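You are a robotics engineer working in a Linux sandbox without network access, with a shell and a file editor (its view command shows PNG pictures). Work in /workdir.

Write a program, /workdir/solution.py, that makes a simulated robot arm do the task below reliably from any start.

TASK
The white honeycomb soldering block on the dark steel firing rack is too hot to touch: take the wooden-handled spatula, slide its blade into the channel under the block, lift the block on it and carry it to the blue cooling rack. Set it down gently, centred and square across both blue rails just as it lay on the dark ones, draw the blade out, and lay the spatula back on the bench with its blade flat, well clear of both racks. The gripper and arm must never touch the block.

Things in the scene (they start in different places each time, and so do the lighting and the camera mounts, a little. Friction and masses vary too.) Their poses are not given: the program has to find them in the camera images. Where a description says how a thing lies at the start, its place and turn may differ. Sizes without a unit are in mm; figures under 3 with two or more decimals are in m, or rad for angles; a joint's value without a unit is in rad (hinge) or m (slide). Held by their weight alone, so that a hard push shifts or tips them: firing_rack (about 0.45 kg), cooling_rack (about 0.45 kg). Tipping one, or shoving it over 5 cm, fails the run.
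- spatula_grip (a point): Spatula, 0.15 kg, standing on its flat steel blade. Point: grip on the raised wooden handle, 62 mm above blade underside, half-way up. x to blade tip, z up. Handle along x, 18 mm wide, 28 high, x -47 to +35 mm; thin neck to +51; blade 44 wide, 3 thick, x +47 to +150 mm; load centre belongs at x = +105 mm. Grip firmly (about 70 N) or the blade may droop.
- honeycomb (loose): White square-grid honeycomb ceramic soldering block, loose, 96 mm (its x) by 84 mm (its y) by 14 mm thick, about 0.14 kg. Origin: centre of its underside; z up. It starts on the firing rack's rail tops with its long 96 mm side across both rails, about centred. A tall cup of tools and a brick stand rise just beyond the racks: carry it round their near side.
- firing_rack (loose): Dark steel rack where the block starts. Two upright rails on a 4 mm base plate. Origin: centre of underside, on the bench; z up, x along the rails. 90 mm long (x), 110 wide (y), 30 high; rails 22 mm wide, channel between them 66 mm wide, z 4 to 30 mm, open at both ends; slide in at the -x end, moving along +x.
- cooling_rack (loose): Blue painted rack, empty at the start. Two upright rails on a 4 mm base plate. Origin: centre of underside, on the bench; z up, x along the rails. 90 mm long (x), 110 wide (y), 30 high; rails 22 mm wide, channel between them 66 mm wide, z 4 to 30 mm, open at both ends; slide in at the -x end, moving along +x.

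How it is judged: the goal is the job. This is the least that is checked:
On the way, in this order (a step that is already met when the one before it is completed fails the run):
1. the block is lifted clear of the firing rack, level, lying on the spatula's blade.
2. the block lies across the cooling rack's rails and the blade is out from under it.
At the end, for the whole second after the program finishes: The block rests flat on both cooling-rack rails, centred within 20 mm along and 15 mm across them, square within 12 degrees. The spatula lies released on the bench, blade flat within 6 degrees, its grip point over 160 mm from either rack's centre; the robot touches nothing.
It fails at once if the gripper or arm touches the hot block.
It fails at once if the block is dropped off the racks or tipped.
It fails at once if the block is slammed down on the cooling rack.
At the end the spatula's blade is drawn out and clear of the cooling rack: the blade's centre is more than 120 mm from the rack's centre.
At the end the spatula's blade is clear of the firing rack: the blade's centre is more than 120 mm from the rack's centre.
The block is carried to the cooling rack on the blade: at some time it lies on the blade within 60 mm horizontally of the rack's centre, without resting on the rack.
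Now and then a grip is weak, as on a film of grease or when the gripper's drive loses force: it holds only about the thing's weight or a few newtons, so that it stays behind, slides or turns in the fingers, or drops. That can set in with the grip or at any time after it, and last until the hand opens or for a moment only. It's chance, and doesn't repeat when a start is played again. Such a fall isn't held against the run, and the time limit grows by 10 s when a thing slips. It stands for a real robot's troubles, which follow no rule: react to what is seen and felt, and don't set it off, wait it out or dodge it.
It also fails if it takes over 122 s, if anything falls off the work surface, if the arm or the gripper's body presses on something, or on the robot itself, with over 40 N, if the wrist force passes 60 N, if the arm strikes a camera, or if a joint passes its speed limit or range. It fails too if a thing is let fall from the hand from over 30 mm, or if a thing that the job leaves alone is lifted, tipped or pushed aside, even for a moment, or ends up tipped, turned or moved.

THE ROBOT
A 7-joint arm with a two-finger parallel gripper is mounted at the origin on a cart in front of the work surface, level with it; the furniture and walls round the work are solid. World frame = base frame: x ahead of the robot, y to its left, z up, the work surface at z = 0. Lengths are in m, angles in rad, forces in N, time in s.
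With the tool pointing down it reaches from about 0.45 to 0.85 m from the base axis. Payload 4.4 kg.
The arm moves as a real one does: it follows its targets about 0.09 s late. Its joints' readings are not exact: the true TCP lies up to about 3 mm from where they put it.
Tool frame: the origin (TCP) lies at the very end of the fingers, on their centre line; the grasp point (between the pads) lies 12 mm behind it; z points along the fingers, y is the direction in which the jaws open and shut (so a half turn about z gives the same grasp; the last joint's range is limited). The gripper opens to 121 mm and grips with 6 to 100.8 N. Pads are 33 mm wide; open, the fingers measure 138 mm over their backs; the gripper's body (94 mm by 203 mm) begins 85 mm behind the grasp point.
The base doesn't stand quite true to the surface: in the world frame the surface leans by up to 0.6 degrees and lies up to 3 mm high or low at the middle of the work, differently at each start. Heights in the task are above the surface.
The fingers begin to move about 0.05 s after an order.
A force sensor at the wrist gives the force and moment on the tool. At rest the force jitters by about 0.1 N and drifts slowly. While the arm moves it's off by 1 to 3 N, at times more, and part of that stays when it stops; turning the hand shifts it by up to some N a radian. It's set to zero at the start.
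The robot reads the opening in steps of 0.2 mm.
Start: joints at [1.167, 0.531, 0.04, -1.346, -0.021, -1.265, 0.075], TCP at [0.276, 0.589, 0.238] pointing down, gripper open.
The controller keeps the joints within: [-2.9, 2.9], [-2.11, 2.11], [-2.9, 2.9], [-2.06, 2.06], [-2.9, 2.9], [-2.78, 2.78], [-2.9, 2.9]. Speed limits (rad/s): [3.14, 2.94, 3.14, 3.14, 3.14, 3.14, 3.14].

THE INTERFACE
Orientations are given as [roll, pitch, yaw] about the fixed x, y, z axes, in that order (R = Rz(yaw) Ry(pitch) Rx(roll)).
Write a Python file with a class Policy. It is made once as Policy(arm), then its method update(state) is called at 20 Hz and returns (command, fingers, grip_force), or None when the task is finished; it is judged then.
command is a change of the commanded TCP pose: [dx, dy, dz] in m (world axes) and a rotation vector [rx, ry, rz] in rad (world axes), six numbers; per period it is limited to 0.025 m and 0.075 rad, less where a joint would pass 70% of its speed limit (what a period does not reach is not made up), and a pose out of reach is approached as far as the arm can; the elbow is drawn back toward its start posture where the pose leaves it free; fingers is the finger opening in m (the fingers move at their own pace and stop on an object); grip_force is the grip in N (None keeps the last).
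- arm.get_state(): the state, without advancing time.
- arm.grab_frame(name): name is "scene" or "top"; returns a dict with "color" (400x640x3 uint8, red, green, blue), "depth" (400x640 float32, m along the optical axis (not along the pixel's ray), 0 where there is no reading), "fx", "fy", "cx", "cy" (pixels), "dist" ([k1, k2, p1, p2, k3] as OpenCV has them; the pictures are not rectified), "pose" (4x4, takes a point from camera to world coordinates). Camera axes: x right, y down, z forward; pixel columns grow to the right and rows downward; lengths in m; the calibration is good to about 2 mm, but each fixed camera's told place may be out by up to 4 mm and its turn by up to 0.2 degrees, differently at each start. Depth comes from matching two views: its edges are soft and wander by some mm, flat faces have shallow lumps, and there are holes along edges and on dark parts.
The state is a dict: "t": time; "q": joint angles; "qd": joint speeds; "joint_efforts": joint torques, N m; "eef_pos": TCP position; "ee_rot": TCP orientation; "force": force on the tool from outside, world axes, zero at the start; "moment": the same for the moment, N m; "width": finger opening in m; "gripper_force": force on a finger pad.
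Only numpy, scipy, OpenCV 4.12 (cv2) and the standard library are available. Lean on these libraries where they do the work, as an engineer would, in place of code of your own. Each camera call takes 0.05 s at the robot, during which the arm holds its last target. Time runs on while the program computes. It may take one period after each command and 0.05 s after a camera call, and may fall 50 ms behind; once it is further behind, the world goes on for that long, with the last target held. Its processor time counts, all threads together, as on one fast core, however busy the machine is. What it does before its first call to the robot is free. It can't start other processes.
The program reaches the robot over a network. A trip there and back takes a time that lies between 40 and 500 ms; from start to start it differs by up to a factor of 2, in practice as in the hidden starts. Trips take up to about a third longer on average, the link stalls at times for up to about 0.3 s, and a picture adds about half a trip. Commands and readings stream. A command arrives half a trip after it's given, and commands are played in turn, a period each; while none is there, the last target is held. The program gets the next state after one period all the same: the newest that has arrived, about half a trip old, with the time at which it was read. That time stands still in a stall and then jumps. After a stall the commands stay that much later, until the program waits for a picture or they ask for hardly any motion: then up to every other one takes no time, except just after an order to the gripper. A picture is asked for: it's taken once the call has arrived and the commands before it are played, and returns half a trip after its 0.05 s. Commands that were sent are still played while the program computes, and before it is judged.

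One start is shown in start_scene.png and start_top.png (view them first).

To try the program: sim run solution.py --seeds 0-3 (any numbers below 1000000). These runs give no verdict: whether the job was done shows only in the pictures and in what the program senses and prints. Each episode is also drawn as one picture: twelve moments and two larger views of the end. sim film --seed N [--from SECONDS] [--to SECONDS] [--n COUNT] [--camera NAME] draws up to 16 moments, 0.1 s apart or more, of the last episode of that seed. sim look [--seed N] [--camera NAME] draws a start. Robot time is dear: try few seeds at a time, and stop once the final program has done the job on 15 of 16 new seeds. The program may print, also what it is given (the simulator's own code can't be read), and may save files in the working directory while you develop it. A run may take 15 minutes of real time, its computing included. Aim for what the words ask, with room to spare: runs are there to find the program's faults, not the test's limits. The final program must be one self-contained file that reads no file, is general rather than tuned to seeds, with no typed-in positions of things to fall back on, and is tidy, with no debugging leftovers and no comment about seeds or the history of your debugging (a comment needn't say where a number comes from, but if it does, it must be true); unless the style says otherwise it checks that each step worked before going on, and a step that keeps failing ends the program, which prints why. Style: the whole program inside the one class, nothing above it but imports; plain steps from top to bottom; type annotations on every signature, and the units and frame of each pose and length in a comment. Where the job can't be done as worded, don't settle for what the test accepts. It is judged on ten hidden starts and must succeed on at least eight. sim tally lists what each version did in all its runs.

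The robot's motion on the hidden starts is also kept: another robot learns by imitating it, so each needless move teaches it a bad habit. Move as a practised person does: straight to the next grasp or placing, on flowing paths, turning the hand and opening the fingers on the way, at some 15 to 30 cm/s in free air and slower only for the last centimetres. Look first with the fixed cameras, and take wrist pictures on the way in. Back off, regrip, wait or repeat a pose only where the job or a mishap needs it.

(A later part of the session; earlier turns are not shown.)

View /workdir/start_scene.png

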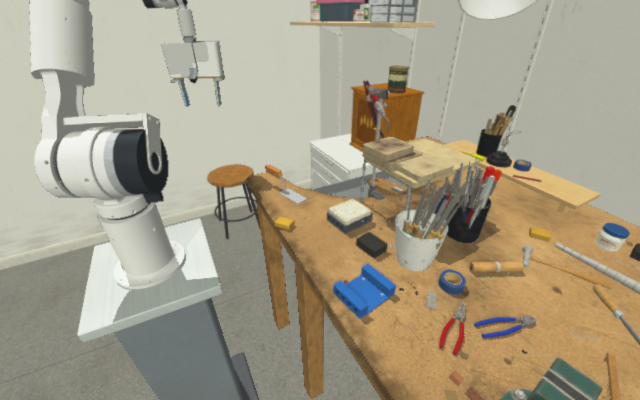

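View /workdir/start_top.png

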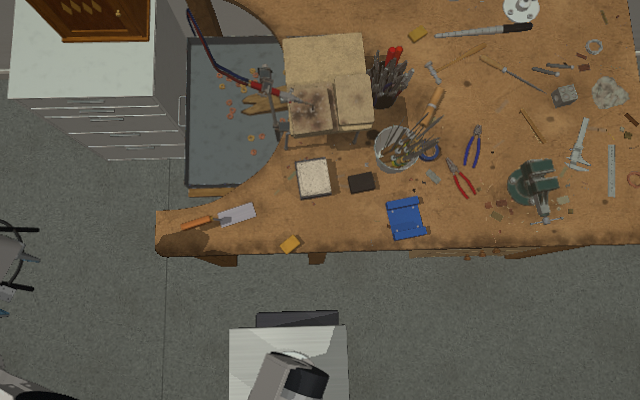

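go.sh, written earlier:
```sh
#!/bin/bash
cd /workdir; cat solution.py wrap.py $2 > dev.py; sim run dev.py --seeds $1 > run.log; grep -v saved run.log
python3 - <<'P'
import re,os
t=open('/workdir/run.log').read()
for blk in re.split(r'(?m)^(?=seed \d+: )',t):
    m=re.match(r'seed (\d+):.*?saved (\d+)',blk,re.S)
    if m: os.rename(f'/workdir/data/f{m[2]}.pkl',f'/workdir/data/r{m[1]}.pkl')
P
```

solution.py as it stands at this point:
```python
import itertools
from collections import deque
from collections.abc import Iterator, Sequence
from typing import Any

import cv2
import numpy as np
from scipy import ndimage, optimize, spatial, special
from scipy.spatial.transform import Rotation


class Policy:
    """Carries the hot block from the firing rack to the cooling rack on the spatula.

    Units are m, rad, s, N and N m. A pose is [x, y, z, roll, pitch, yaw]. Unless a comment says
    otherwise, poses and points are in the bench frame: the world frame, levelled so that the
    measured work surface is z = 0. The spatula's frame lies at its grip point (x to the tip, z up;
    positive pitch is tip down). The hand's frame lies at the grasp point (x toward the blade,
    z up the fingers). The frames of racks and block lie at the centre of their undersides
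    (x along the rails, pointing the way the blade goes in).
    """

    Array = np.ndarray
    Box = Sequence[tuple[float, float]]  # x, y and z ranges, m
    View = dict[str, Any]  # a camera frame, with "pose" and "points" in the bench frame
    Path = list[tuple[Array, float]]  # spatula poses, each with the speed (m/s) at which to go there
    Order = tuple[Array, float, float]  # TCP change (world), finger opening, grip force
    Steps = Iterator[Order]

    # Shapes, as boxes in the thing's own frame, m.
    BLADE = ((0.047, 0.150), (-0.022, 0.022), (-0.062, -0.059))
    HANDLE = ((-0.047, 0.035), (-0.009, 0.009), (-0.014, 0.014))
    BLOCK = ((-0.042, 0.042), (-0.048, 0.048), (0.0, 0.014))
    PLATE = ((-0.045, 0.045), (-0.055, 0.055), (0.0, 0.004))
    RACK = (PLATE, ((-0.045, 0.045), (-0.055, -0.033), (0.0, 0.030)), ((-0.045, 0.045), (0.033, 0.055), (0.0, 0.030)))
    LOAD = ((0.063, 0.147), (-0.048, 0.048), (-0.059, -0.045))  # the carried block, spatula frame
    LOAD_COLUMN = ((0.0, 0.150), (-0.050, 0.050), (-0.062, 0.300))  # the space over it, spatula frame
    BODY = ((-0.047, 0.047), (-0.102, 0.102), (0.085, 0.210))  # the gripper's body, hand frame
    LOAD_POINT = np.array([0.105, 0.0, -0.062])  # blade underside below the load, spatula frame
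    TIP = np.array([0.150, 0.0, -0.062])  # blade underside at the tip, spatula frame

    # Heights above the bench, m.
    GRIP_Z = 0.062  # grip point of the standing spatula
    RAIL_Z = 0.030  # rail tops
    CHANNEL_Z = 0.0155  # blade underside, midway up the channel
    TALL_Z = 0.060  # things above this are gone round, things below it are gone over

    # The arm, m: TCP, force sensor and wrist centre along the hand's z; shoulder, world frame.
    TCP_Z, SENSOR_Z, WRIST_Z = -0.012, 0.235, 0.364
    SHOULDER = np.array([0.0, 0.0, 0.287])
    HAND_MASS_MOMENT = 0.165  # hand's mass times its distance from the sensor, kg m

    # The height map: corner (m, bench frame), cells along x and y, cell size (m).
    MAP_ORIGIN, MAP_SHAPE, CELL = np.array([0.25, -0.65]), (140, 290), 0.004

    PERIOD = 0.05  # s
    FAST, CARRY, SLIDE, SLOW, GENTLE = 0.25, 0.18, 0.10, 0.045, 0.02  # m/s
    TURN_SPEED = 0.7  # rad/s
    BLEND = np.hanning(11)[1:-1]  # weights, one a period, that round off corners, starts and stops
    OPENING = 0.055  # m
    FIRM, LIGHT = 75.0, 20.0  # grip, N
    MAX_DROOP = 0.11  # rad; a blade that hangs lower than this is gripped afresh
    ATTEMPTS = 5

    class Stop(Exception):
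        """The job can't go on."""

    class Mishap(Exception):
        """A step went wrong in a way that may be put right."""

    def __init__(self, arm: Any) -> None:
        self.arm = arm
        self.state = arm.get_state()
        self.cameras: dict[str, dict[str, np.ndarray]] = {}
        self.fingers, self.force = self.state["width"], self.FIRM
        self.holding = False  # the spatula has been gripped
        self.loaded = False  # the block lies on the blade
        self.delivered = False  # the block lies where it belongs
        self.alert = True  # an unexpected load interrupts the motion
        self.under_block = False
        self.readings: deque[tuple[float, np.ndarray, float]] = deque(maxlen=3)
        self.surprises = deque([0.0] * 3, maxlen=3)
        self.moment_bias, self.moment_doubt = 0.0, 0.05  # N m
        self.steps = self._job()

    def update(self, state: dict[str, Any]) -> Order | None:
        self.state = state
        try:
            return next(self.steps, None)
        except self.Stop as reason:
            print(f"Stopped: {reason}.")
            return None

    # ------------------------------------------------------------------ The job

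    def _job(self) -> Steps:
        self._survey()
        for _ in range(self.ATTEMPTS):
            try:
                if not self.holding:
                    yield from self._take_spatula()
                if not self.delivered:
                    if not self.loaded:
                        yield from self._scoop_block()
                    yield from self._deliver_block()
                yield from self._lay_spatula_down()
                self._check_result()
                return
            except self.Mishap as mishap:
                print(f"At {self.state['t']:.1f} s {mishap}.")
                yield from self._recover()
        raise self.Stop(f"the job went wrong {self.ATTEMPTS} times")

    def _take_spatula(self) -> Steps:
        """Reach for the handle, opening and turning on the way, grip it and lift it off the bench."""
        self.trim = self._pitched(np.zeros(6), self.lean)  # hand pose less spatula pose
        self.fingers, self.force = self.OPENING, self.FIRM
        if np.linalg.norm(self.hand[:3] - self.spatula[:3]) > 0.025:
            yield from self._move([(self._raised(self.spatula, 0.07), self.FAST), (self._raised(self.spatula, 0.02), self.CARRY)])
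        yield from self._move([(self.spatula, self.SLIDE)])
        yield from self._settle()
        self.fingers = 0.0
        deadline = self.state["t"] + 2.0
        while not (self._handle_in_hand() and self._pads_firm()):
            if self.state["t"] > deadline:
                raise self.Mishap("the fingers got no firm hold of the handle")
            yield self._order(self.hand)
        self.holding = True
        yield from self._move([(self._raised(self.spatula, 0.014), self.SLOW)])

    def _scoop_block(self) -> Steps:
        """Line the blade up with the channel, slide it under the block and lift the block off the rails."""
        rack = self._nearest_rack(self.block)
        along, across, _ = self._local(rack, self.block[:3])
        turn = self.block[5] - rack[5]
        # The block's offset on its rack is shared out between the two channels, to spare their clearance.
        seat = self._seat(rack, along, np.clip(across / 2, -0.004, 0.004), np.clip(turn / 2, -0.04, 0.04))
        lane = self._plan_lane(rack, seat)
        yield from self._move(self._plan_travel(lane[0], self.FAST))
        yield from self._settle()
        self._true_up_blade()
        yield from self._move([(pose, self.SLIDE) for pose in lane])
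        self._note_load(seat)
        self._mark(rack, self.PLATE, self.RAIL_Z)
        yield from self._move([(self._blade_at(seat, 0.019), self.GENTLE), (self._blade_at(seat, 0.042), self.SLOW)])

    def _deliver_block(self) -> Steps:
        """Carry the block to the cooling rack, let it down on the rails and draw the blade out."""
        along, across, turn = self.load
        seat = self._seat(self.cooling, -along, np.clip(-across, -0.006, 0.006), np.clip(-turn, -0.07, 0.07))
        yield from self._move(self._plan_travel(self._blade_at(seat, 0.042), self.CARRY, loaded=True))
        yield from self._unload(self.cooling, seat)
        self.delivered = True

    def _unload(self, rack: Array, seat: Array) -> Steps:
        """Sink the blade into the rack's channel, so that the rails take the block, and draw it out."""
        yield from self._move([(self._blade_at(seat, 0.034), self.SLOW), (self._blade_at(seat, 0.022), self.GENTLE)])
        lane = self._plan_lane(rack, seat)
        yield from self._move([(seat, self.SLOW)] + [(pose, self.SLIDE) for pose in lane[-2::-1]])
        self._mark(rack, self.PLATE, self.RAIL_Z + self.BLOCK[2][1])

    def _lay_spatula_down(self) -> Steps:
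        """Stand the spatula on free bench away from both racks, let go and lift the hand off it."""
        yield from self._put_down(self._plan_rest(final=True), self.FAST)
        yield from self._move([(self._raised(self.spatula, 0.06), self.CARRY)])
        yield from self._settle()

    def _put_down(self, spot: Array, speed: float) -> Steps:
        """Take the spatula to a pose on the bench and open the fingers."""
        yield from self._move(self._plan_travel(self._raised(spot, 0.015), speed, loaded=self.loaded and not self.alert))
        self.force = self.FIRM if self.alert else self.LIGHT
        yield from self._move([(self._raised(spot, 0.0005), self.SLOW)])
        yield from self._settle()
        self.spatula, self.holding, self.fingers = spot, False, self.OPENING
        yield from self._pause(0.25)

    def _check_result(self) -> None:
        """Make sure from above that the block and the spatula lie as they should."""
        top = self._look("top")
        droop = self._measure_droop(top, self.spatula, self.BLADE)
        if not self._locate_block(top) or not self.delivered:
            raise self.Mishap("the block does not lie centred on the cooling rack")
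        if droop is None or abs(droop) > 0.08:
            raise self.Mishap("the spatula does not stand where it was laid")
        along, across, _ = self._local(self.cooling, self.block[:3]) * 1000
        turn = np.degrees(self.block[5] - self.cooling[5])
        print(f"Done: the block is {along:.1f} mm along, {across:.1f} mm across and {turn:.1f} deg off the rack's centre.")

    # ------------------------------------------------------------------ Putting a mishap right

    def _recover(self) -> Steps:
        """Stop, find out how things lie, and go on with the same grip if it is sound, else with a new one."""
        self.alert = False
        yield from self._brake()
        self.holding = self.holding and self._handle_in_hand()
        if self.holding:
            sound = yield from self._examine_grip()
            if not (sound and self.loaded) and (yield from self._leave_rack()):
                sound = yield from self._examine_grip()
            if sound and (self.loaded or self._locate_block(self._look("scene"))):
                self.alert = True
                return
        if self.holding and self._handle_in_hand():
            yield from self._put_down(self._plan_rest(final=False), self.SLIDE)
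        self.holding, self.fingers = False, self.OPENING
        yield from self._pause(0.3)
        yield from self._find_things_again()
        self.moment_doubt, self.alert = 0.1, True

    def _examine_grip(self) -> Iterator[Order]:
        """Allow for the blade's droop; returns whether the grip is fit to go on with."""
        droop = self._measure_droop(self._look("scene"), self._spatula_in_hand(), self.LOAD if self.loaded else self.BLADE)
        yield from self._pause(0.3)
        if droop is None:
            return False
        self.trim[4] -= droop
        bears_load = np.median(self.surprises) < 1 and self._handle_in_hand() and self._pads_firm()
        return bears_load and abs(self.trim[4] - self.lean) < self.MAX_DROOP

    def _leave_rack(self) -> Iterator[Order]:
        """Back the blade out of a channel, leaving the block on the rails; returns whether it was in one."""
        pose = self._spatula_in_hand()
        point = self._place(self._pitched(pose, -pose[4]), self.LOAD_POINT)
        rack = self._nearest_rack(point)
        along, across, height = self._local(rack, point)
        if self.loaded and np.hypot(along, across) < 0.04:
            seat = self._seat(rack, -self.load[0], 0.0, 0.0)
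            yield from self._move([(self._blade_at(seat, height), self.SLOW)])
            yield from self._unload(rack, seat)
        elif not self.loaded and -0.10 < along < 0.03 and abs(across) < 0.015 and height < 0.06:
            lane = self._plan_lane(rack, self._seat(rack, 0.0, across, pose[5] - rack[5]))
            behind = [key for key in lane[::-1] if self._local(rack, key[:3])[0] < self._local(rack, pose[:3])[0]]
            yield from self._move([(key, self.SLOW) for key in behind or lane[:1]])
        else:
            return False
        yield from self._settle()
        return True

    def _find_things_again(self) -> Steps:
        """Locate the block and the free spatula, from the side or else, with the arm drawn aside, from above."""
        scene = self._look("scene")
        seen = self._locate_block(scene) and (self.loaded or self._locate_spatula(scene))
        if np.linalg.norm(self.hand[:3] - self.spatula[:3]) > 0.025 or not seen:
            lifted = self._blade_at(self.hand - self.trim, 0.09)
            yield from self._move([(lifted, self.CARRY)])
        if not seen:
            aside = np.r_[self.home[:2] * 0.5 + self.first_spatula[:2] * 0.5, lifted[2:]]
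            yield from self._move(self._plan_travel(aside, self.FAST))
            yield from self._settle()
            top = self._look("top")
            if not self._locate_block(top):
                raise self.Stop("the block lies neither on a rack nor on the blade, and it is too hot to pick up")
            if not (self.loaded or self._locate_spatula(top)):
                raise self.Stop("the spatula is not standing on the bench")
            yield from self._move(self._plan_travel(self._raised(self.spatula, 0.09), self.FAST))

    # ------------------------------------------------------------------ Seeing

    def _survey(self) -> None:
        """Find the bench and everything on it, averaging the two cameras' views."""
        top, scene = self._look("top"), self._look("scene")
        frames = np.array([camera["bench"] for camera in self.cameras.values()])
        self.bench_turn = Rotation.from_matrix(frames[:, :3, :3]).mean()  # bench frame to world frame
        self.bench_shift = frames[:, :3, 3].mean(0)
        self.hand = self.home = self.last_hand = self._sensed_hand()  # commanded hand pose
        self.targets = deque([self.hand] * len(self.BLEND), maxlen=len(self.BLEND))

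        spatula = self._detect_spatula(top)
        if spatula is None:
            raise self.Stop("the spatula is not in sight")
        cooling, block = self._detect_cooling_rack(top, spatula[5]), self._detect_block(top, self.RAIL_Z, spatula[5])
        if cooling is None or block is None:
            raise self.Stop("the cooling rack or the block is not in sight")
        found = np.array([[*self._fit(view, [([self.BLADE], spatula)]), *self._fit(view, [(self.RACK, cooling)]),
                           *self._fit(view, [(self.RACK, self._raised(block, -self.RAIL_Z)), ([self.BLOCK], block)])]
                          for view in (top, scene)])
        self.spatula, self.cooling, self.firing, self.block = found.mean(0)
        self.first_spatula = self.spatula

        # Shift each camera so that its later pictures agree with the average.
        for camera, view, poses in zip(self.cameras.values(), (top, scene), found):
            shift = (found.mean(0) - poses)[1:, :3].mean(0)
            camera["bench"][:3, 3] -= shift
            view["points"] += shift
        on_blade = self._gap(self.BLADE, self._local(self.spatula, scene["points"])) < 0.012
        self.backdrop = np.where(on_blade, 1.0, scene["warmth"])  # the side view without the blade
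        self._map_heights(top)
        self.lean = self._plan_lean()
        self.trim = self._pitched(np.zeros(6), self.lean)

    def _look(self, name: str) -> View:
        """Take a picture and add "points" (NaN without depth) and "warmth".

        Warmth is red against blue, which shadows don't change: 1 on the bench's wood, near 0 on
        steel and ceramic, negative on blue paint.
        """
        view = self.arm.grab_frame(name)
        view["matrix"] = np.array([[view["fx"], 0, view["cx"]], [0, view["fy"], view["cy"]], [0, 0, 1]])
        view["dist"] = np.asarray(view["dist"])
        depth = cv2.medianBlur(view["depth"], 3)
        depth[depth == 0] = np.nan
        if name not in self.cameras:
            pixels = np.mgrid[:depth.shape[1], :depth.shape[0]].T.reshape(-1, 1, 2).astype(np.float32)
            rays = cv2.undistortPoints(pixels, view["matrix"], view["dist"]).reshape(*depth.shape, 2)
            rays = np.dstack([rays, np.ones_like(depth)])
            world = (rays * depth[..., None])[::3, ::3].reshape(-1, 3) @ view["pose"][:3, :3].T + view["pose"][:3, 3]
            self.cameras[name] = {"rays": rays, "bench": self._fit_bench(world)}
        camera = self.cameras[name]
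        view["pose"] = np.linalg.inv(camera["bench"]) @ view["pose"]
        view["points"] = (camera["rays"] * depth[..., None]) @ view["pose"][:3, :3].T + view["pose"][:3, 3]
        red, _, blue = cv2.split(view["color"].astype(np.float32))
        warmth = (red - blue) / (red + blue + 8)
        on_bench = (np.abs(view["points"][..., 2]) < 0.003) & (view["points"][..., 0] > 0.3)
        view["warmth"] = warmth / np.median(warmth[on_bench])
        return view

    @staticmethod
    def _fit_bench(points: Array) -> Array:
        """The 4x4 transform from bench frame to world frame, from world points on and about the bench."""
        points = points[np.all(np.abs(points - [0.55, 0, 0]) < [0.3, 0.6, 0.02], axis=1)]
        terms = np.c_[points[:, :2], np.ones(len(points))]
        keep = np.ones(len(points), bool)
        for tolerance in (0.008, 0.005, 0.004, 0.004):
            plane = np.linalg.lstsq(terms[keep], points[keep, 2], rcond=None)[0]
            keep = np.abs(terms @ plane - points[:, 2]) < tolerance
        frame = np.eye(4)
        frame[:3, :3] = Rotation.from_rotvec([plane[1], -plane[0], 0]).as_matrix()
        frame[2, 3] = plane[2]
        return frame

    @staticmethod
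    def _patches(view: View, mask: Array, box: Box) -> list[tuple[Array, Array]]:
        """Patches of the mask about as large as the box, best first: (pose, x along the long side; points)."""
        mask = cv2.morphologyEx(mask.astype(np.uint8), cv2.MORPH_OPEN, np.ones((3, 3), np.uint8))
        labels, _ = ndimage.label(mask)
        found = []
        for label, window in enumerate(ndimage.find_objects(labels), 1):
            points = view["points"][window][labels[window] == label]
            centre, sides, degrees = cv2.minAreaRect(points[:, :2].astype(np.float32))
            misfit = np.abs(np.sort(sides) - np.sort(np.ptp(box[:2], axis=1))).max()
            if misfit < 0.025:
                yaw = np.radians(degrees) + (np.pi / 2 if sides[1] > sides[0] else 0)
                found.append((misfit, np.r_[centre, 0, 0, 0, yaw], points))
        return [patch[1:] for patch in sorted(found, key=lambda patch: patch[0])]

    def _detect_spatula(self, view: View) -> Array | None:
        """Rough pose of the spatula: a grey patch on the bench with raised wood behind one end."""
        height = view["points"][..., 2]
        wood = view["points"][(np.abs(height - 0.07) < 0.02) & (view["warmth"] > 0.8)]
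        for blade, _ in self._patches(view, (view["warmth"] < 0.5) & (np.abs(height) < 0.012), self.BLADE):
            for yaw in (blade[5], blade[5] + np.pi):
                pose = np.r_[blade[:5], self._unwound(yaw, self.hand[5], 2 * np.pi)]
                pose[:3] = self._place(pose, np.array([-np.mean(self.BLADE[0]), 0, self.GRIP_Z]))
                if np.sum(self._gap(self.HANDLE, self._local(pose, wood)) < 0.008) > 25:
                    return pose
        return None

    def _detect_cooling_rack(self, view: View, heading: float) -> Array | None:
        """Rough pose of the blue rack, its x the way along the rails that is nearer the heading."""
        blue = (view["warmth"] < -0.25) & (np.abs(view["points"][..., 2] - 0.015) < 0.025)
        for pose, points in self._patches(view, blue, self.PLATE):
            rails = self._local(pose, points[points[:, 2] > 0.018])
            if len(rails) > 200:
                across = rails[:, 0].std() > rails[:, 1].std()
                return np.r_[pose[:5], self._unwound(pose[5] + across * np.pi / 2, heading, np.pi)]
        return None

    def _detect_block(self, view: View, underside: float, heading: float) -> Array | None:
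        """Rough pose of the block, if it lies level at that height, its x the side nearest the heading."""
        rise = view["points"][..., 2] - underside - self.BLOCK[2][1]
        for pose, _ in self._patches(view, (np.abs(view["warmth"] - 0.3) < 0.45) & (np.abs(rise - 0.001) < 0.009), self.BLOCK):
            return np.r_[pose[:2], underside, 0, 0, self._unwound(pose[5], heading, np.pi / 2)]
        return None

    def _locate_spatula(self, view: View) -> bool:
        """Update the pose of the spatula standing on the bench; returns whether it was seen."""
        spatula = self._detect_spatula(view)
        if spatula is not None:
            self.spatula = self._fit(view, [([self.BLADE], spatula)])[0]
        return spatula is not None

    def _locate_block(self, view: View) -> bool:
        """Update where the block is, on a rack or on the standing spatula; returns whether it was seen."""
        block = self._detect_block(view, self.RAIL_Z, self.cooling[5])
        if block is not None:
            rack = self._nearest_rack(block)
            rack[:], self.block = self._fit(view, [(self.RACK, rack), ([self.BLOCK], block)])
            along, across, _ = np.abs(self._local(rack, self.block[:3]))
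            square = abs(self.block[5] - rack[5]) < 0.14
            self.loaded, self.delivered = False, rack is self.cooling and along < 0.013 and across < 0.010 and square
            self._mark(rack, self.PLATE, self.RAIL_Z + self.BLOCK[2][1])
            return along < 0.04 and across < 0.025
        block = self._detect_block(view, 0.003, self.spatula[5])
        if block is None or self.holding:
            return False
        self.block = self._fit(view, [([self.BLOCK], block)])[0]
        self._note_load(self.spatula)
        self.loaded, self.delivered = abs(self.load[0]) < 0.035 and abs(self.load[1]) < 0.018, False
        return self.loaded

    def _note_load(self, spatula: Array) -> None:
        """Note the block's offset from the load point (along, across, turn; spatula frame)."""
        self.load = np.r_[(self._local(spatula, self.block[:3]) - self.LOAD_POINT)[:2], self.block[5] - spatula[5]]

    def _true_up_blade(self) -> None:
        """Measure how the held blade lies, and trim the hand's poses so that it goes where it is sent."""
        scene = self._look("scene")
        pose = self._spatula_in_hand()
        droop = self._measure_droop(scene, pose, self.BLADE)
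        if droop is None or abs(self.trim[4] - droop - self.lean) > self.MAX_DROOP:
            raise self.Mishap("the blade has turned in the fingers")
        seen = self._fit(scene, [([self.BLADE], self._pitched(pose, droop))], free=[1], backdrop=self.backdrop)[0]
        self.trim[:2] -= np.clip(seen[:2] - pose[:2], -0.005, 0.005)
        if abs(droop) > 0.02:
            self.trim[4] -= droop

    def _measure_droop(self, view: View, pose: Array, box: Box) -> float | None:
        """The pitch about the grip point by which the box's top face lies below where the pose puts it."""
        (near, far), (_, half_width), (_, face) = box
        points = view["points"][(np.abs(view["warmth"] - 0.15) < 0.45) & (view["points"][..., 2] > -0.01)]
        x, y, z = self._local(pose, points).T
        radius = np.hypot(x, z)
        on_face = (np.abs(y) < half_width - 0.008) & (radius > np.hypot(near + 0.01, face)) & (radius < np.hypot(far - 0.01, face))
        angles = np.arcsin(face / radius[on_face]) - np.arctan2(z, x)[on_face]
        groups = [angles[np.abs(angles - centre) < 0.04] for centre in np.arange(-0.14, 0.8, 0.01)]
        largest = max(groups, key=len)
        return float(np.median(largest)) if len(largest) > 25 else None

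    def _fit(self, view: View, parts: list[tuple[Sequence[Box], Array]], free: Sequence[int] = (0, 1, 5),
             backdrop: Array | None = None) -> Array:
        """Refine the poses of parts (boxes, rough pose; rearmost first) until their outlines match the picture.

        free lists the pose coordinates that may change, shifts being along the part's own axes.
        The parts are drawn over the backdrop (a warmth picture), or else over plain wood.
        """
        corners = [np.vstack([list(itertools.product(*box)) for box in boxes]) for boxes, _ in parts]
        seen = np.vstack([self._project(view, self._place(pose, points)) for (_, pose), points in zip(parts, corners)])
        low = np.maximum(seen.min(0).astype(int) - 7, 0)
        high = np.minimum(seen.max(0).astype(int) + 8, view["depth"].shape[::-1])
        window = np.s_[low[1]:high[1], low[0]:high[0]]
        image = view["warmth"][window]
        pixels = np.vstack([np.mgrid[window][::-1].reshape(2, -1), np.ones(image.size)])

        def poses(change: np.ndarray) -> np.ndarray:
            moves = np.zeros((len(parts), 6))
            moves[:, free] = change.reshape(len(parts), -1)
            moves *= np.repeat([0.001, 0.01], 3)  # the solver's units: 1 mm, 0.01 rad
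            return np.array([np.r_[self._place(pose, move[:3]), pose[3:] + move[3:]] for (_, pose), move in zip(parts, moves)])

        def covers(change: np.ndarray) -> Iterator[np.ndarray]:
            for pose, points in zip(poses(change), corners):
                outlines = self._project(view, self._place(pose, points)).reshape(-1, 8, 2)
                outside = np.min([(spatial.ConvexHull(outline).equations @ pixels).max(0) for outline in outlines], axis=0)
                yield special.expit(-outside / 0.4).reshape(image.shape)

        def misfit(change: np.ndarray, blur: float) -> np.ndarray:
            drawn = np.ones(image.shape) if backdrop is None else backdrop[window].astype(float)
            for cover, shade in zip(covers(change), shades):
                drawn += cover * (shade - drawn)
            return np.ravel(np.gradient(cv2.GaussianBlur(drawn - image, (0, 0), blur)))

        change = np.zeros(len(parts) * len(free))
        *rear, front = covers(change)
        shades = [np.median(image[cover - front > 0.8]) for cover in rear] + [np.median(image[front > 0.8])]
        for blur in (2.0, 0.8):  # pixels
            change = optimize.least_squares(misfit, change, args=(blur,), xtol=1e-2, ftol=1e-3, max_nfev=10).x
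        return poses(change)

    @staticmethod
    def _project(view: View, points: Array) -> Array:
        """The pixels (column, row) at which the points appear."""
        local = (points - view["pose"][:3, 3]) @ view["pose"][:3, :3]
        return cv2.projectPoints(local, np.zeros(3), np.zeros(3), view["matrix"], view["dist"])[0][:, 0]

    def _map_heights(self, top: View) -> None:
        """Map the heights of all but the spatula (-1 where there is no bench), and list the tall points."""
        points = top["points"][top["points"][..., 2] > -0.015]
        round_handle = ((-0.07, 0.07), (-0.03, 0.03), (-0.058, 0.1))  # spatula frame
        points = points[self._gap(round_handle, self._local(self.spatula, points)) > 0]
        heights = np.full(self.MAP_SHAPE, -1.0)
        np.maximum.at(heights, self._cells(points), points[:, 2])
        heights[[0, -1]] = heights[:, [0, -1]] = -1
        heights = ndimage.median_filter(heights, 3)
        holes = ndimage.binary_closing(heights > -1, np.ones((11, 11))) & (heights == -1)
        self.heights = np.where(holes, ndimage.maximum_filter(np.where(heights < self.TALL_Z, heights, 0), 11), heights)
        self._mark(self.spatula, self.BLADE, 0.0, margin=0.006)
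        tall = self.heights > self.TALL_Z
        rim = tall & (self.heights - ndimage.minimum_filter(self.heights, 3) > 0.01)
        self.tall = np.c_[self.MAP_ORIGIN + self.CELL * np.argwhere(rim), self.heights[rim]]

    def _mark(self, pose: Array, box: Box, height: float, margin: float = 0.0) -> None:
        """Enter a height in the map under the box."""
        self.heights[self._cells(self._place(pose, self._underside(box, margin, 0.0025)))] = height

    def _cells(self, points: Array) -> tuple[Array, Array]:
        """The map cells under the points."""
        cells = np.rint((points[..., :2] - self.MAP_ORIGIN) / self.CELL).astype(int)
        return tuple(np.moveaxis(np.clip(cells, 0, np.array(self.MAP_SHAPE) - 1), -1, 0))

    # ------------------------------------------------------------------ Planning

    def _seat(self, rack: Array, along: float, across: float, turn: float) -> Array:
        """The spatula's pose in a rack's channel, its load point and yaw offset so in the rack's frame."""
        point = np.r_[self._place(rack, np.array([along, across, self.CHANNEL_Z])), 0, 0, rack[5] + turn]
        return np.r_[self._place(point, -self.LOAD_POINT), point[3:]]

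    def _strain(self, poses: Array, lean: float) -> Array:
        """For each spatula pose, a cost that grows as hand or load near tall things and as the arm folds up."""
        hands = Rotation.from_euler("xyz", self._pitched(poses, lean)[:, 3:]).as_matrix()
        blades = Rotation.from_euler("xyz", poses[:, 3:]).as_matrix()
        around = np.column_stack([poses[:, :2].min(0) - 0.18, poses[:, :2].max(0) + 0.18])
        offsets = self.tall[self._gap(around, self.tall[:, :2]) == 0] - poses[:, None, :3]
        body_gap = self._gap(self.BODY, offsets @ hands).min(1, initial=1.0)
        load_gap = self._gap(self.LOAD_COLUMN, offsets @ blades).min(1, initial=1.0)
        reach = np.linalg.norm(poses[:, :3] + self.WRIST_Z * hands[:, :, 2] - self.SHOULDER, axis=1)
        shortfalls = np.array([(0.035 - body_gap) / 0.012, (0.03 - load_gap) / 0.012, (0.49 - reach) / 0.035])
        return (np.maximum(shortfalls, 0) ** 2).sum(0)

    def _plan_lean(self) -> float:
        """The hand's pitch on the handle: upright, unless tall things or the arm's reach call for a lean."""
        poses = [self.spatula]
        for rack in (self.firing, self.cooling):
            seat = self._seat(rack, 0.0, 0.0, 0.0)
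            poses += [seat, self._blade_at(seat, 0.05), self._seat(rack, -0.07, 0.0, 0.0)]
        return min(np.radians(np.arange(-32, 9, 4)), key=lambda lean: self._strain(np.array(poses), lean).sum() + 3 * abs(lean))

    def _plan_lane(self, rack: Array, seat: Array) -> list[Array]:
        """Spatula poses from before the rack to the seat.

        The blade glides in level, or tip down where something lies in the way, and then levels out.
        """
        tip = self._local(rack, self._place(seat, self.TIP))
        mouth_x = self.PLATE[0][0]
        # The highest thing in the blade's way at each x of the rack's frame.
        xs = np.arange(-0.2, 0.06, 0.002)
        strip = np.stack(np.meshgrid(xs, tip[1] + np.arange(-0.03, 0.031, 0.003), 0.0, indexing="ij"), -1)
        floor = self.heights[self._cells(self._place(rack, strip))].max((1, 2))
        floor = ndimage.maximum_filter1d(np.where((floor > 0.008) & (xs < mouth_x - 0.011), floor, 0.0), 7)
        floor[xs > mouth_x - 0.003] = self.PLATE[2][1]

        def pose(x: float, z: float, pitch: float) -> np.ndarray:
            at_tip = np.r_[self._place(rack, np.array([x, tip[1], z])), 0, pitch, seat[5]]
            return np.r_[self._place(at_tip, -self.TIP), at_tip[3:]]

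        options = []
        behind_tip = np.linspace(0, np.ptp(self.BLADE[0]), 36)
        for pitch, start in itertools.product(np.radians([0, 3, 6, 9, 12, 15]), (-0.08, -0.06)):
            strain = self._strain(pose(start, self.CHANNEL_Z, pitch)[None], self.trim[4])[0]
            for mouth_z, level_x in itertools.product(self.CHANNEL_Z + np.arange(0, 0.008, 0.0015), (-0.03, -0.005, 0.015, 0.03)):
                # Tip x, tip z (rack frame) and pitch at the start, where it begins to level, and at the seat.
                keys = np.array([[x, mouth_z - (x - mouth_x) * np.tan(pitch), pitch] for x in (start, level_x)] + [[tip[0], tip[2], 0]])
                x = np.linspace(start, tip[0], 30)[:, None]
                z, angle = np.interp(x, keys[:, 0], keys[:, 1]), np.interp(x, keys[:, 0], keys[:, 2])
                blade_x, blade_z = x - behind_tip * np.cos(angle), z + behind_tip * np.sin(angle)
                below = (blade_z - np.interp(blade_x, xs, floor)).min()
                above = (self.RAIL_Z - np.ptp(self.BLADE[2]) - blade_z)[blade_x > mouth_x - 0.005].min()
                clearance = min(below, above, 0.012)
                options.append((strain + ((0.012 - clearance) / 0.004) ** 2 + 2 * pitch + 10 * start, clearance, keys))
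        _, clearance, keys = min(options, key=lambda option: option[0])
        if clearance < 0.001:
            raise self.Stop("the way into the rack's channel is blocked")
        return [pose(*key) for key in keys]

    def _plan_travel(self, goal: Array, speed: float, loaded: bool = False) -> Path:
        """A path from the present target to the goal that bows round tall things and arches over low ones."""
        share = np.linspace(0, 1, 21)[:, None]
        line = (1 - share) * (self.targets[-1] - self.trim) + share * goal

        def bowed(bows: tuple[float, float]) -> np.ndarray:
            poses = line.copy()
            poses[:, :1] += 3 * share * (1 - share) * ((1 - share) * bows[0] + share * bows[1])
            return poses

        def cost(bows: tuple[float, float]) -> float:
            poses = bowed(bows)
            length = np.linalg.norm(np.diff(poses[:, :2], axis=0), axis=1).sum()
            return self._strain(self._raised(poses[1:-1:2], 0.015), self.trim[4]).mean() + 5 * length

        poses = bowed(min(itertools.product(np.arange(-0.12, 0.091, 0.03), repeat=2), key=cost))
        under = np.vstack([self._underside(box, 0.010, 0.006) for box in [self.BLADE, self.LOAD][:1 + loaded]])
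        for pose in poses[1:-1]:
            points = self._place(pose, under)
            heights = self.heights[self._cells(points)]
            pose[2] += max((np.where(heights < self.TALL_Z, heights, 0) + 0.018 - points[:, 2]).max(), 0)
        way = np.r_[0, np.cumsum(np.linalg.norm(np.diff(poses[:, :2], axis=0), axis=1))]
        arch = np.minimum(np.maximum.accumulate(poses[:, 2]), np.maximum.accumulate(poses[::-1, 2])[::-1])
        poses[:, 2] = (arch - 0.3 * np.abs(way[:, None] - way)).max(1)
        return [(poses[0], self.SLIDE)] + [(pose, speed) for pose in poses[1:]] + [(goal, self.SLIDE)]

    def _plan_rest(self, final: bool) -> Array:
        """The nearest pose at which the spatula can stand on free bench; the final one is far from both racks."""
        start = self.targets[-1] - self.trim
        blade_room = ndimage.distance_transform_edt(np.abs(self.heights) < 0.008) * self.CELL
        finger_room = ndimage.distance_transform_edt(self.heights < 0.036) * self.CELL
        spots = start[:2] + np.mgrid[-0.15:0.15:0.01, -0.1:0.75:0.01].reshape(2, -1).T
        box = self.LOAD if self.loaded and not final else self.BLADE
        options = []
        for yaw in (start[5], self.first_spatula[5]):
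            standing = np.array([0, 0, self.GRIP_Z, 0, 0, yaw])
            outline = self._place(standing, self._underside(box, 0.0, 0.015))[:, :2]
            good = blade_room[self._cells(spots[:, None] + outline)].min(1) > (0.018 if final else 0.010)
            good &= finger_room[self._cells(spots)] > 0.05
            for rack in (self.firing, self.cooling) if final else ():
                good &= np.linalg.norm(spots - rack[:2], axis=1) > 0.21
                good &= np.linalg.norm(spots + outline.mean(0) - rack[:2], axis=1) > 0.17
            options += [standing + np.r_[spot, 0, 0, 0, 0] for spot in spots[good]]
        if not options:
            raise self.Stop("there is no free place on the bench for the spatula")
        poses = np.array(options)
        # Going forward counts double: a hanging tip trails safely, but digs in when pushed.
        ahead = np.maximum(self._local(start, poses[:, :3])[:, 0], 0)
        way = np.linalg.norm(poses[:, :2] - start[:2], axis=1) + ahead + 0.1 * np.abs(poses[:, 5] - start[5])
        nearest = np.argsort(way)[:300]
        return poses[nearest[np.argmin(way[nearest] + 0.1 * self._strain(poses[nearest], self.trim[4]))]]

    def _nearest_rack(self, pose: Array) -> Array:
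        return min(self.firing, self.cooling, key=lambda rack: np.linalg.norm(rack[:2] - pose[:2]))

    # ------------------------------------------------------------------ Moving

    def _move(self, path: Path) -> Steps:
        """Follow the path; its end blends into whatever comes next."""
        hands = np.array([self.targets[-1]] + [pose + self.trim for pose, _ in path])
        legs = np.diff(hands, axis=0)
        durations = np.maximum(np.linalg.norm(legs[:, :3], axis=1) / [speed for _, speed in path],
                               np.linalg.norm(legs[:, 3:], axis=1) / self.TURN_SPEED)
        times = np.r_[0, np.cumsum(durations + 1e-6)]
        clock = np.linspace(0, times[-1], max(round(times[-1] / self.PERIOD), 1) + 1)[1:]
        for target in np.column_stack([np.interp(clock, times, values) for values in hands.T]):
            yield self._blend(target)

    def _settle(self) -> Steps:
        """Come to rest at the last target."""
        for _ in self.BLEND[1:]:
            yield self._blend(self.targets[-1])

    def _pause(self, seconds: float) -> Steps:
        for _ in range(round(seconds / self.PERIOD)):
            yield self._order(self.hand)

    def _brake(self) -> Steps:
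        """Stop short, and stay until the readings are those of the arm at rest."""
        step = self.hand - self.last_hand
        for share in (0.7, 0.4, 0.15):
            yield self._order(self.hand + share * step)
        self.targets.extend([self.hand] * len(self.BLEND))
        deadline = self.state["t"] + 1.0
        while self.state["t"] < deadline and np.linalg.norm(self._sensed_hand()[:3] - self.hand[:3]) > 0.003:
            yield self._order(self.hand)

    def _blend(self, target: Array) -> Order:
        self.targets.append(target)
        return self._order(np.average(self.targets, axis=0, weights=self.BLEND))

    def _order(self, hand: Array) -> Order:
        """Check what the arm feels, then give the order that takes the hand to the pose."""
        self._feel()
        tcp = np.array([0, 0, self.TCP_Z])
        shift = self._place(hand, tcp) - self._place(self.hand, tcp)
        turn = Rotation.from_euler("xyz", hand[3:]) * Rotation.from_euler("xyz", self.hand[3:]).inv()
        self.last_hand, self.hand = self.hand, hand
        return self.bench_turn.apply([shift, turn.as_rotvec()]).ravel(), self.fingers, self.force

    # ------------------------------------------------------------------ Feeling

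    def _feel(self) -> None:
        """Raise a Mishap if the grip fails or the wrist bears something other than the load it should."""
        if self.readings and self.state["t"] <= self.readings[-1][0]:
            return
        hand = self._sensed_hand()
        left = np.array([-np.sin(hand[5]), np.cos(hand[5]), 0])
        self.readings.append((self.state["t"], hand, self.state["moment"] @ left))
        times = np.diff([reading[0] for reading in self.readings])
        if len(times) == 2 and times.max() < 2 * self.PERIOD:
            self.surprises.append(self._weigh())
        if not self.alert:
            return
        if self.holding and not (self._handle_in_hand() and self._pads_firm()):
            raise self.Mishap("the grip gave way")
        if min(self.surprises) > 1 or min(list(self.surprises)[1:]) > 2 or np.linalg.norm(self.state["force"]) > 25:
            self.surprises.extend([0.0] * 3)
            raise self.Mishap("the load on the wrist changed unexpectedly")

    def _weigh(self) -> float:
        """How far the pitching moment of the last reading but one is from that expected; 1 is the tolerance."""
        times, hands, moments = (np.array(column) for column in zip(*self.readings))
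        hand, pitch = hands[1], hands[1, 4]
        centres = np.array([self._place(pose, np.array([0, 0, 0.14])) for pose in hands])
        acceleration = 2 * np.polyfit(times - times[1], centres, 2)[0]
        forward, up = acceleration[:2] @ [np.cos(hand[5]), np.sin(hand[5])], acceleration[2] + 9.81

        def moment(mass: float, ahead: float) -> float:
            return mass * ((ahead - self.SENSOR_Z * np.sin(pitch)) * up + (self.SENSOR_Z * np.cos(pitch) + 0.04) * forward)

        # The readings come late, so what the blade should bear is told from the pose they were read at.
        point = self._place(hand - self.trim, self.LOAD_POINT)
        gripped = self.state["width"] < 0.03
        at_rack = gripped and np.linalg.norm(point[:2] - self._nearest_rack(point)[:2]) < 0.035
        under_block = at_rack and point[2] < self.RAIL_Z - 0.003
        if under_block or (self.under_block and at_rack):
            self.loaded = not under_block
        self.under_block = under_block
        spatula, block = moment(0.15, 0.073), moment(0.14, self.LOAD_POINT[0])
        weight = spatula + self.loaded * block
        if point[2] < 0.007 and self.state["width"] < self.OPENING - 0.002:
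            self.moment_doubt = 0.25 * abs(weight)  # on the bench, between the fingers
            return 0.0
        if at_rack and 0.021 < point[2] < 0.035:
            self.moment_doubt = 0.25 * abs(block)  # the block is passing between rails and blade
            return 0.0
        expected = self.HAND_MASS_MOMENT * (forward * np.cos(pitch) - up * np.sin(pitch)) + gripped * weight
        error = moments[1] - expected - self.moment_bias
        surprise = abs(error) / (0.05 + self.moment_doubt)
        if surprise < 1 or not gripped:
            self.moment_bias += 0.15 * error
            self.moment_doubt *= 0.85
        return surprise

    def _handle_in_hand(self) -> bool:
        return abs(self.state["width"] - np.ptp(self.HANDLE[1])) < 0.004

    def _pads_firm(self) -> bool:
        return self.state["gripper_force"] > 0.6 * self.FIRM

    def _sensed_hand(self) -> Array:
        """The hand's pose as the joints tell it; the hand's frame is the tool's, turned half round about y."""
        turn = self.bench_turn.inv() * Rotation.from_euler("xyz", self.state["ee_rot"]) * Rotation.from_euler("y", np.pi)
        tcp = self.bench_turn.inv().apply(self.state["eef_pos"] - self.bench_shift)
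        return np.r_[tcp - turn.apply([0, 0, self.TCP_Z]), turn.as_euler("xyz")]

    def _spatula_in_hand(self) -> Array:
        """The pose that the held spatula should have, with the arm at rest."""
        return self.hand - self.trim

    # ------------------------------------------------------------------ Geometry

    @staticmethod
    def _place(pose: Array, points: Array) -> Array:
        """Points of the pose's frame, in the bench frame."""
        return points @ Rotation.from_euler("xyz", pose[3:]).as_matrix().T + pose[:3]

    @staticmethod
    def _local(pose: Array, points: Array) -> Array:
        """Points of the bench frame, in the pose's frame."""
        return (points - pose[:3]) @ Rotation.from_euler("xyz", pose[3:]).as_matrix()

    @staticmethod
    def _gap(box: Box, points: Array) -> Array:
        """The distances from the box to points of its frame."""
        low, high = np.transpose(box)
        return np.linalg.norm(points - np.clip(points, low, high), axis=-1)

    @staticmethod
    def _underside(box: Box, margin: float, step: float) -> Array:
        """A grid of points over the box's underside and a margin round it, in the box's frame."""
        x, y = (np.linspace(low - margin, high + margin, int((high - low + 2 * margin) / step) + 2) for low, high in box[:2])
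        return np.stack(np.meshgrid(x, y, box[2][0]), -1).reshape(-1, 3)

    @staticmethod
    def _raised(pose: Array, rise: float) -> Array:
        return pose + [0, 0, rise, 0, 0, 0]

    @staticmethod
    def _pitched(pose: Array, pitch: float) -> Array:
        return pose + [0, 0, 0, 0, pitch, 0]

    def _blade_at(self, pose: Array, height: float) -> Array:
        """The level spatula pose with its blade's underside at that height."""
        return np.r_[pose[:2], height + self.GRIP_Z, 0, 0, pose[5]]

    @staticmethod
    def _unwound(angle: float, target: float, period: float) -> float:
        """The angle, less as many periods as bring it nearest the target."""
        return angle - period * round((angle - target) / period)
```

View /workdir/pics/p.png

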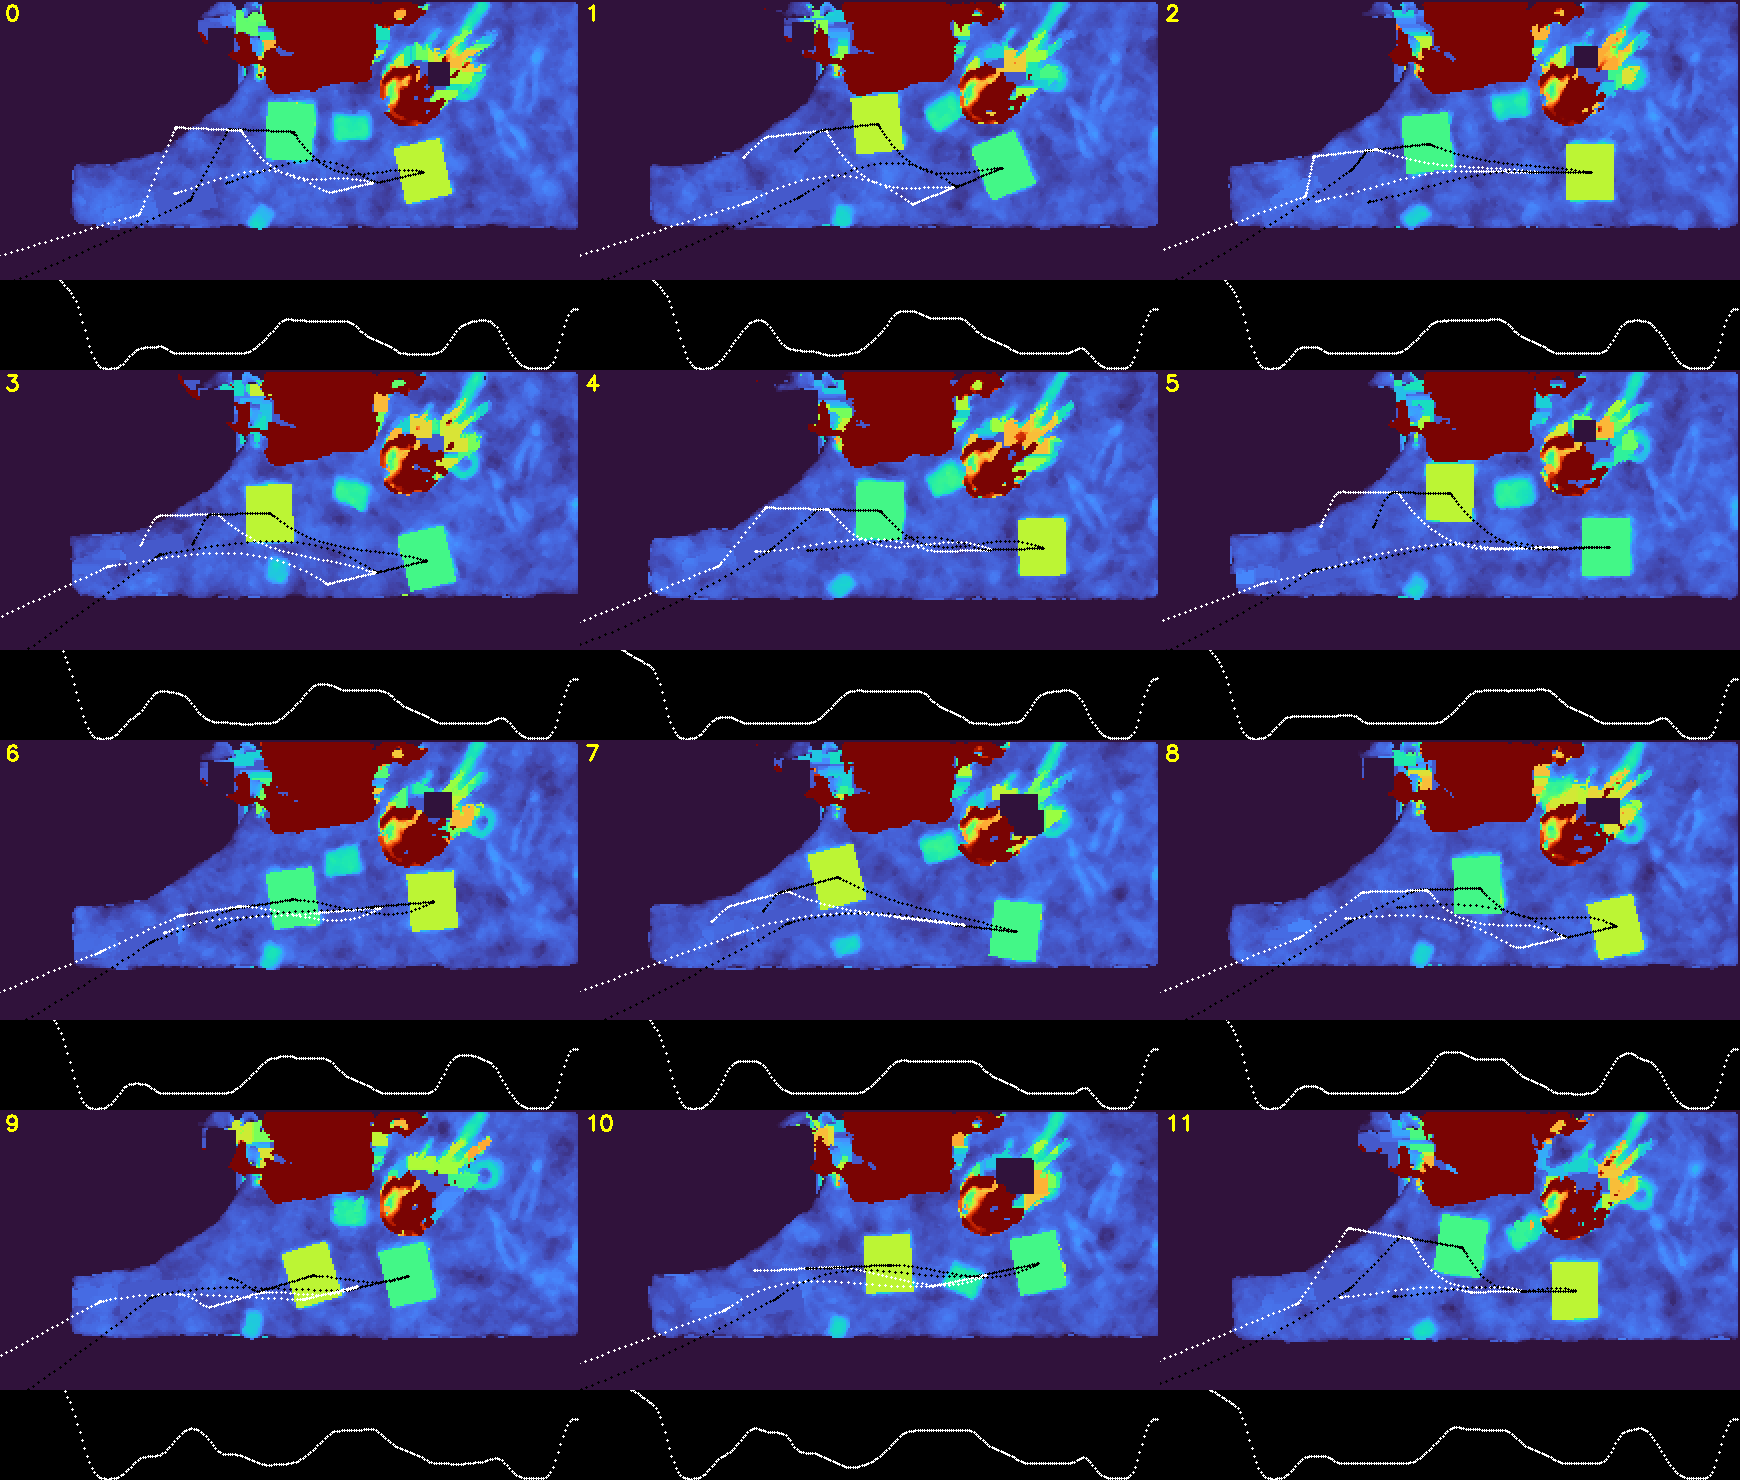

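```bash
cd /workdir; python3 - <<'E'
s=open('solution.py').read()
s=s.replace("self._put_down(self._plan_rest(final=True), self.FAST)","self._put_down(self._plan_rest(final=True), self.FAST, self.FIRM)")
s=s.replace("self._put_down(self._plan_rest(final=False), self.SLIDE)","self._put_down(self._plan_rest(final=False), self.SLIDE, self.LIGHT)")
s=s.replace("def _put_down(self, spot: Array, speed: float)","def _put_down(self, spot: Array, speed: float, force: float)")
s=s.replace('''"""Take the spatula to a pose on the bench and open the fingers."""''','''"""Take the spatula to a pose on the bench, land it with that grip force, and open the fingers."""''')
s=s.replace("speed, loaded=self.loaded and not self.alert))","speed, self.loaded))").replace("self.force = self.FIRM if self.alert else self.LIGHT","self.force = force")
open('solution.py','w').write(s)
E
./go.sh 25-26; ./go.sh 1;  ./go.sh 10; ./go.sh 63-64
```

```text
seed 25: ran (19.06 s, 0.3 s of it while the program computed)
  peaks (forces smoothed over 0.04 s; joint_speed as a share of its limit): {'wrist_N': 7.92, 'joint_speed': 0.35}
  printed:
    Done: the block is 0.1 mm along, -1.8 mm across and 1.9 deg off the rack's centre.
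seed 26: ran (23.19 s, 0.41 s of it while the program computed)
  peaks (forces smoothed over 0.04 s; joint_speed as a share of its limit): {'wrist_N': 7.81, 'joint_speed': 0.28}
  printed:
    At 4.7 s the grip gave way.
    Done: the block is -0.7 mm along, 1.2 mm across and -1.2 deg off the rack's centre.
seed 25 drawn, picture: /workdir/pics/film_22_25.png
seed 26 drawn, picture: /workdir/pics/film_22_26.png
2 run
seed 1: ran (17.35 s, 0.41 s of it while the program computed)
  peaks (forces smoothed over 0.04 s; joint_speed as a share of its limit): {'wrist_N': 6.8, 'joint_speed': 0.3}
  printed:
    Done: the block is -1.6 mm along, 4.9 mm across and 0.0 deg off the rack's centre.
seed 1 drawn, picture: /workdir/pics/film_23_1.png
1 run
seed 10: ran (18.07 s, 0.35 s of it while the program computed)
  peaks (forces smoothed over 0.04 s; joint_speed as a share of its limit): {'wrist_N': 3.51, 'joint_speed': 0.27}
  printed:
    Done: the block is -3.0 mm along, 1.2 mm across and -0.4 deg off the rack's centre.
seed 10 drawn, picture: /workdir/pics/film_24_10.png
1 run
seed 63: ran (14.93 s, 0.42 s of it while the program computed)
  peaks (forces smoothed over 0.04 s; joint_speed as a share of its limit): {'wrist_N': 6.2, 'joint_speed': 0.25}
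  printed:
    At 5.5 s the grip gave way.
    Stopped: the spatula is not standing on the bench.
seed 64: ran (18.89 s, 0.37 s of it while the program computed)
  peaks (forces smoothed over 0.04 s; joint_speed as a share of its limit): {'wrist_N': 11.07, 'joint_speed': 0.37}
  printed:
    Done: the block is -2.6 mm along, 1.9 mm across and -0.6 deg off the rack's centre.
seed 63 drawn, picture: /workdir/pics/film_26_63.png
seed 64 drawn, picture: /workdir/pics/film_26_64.png
2 run
```

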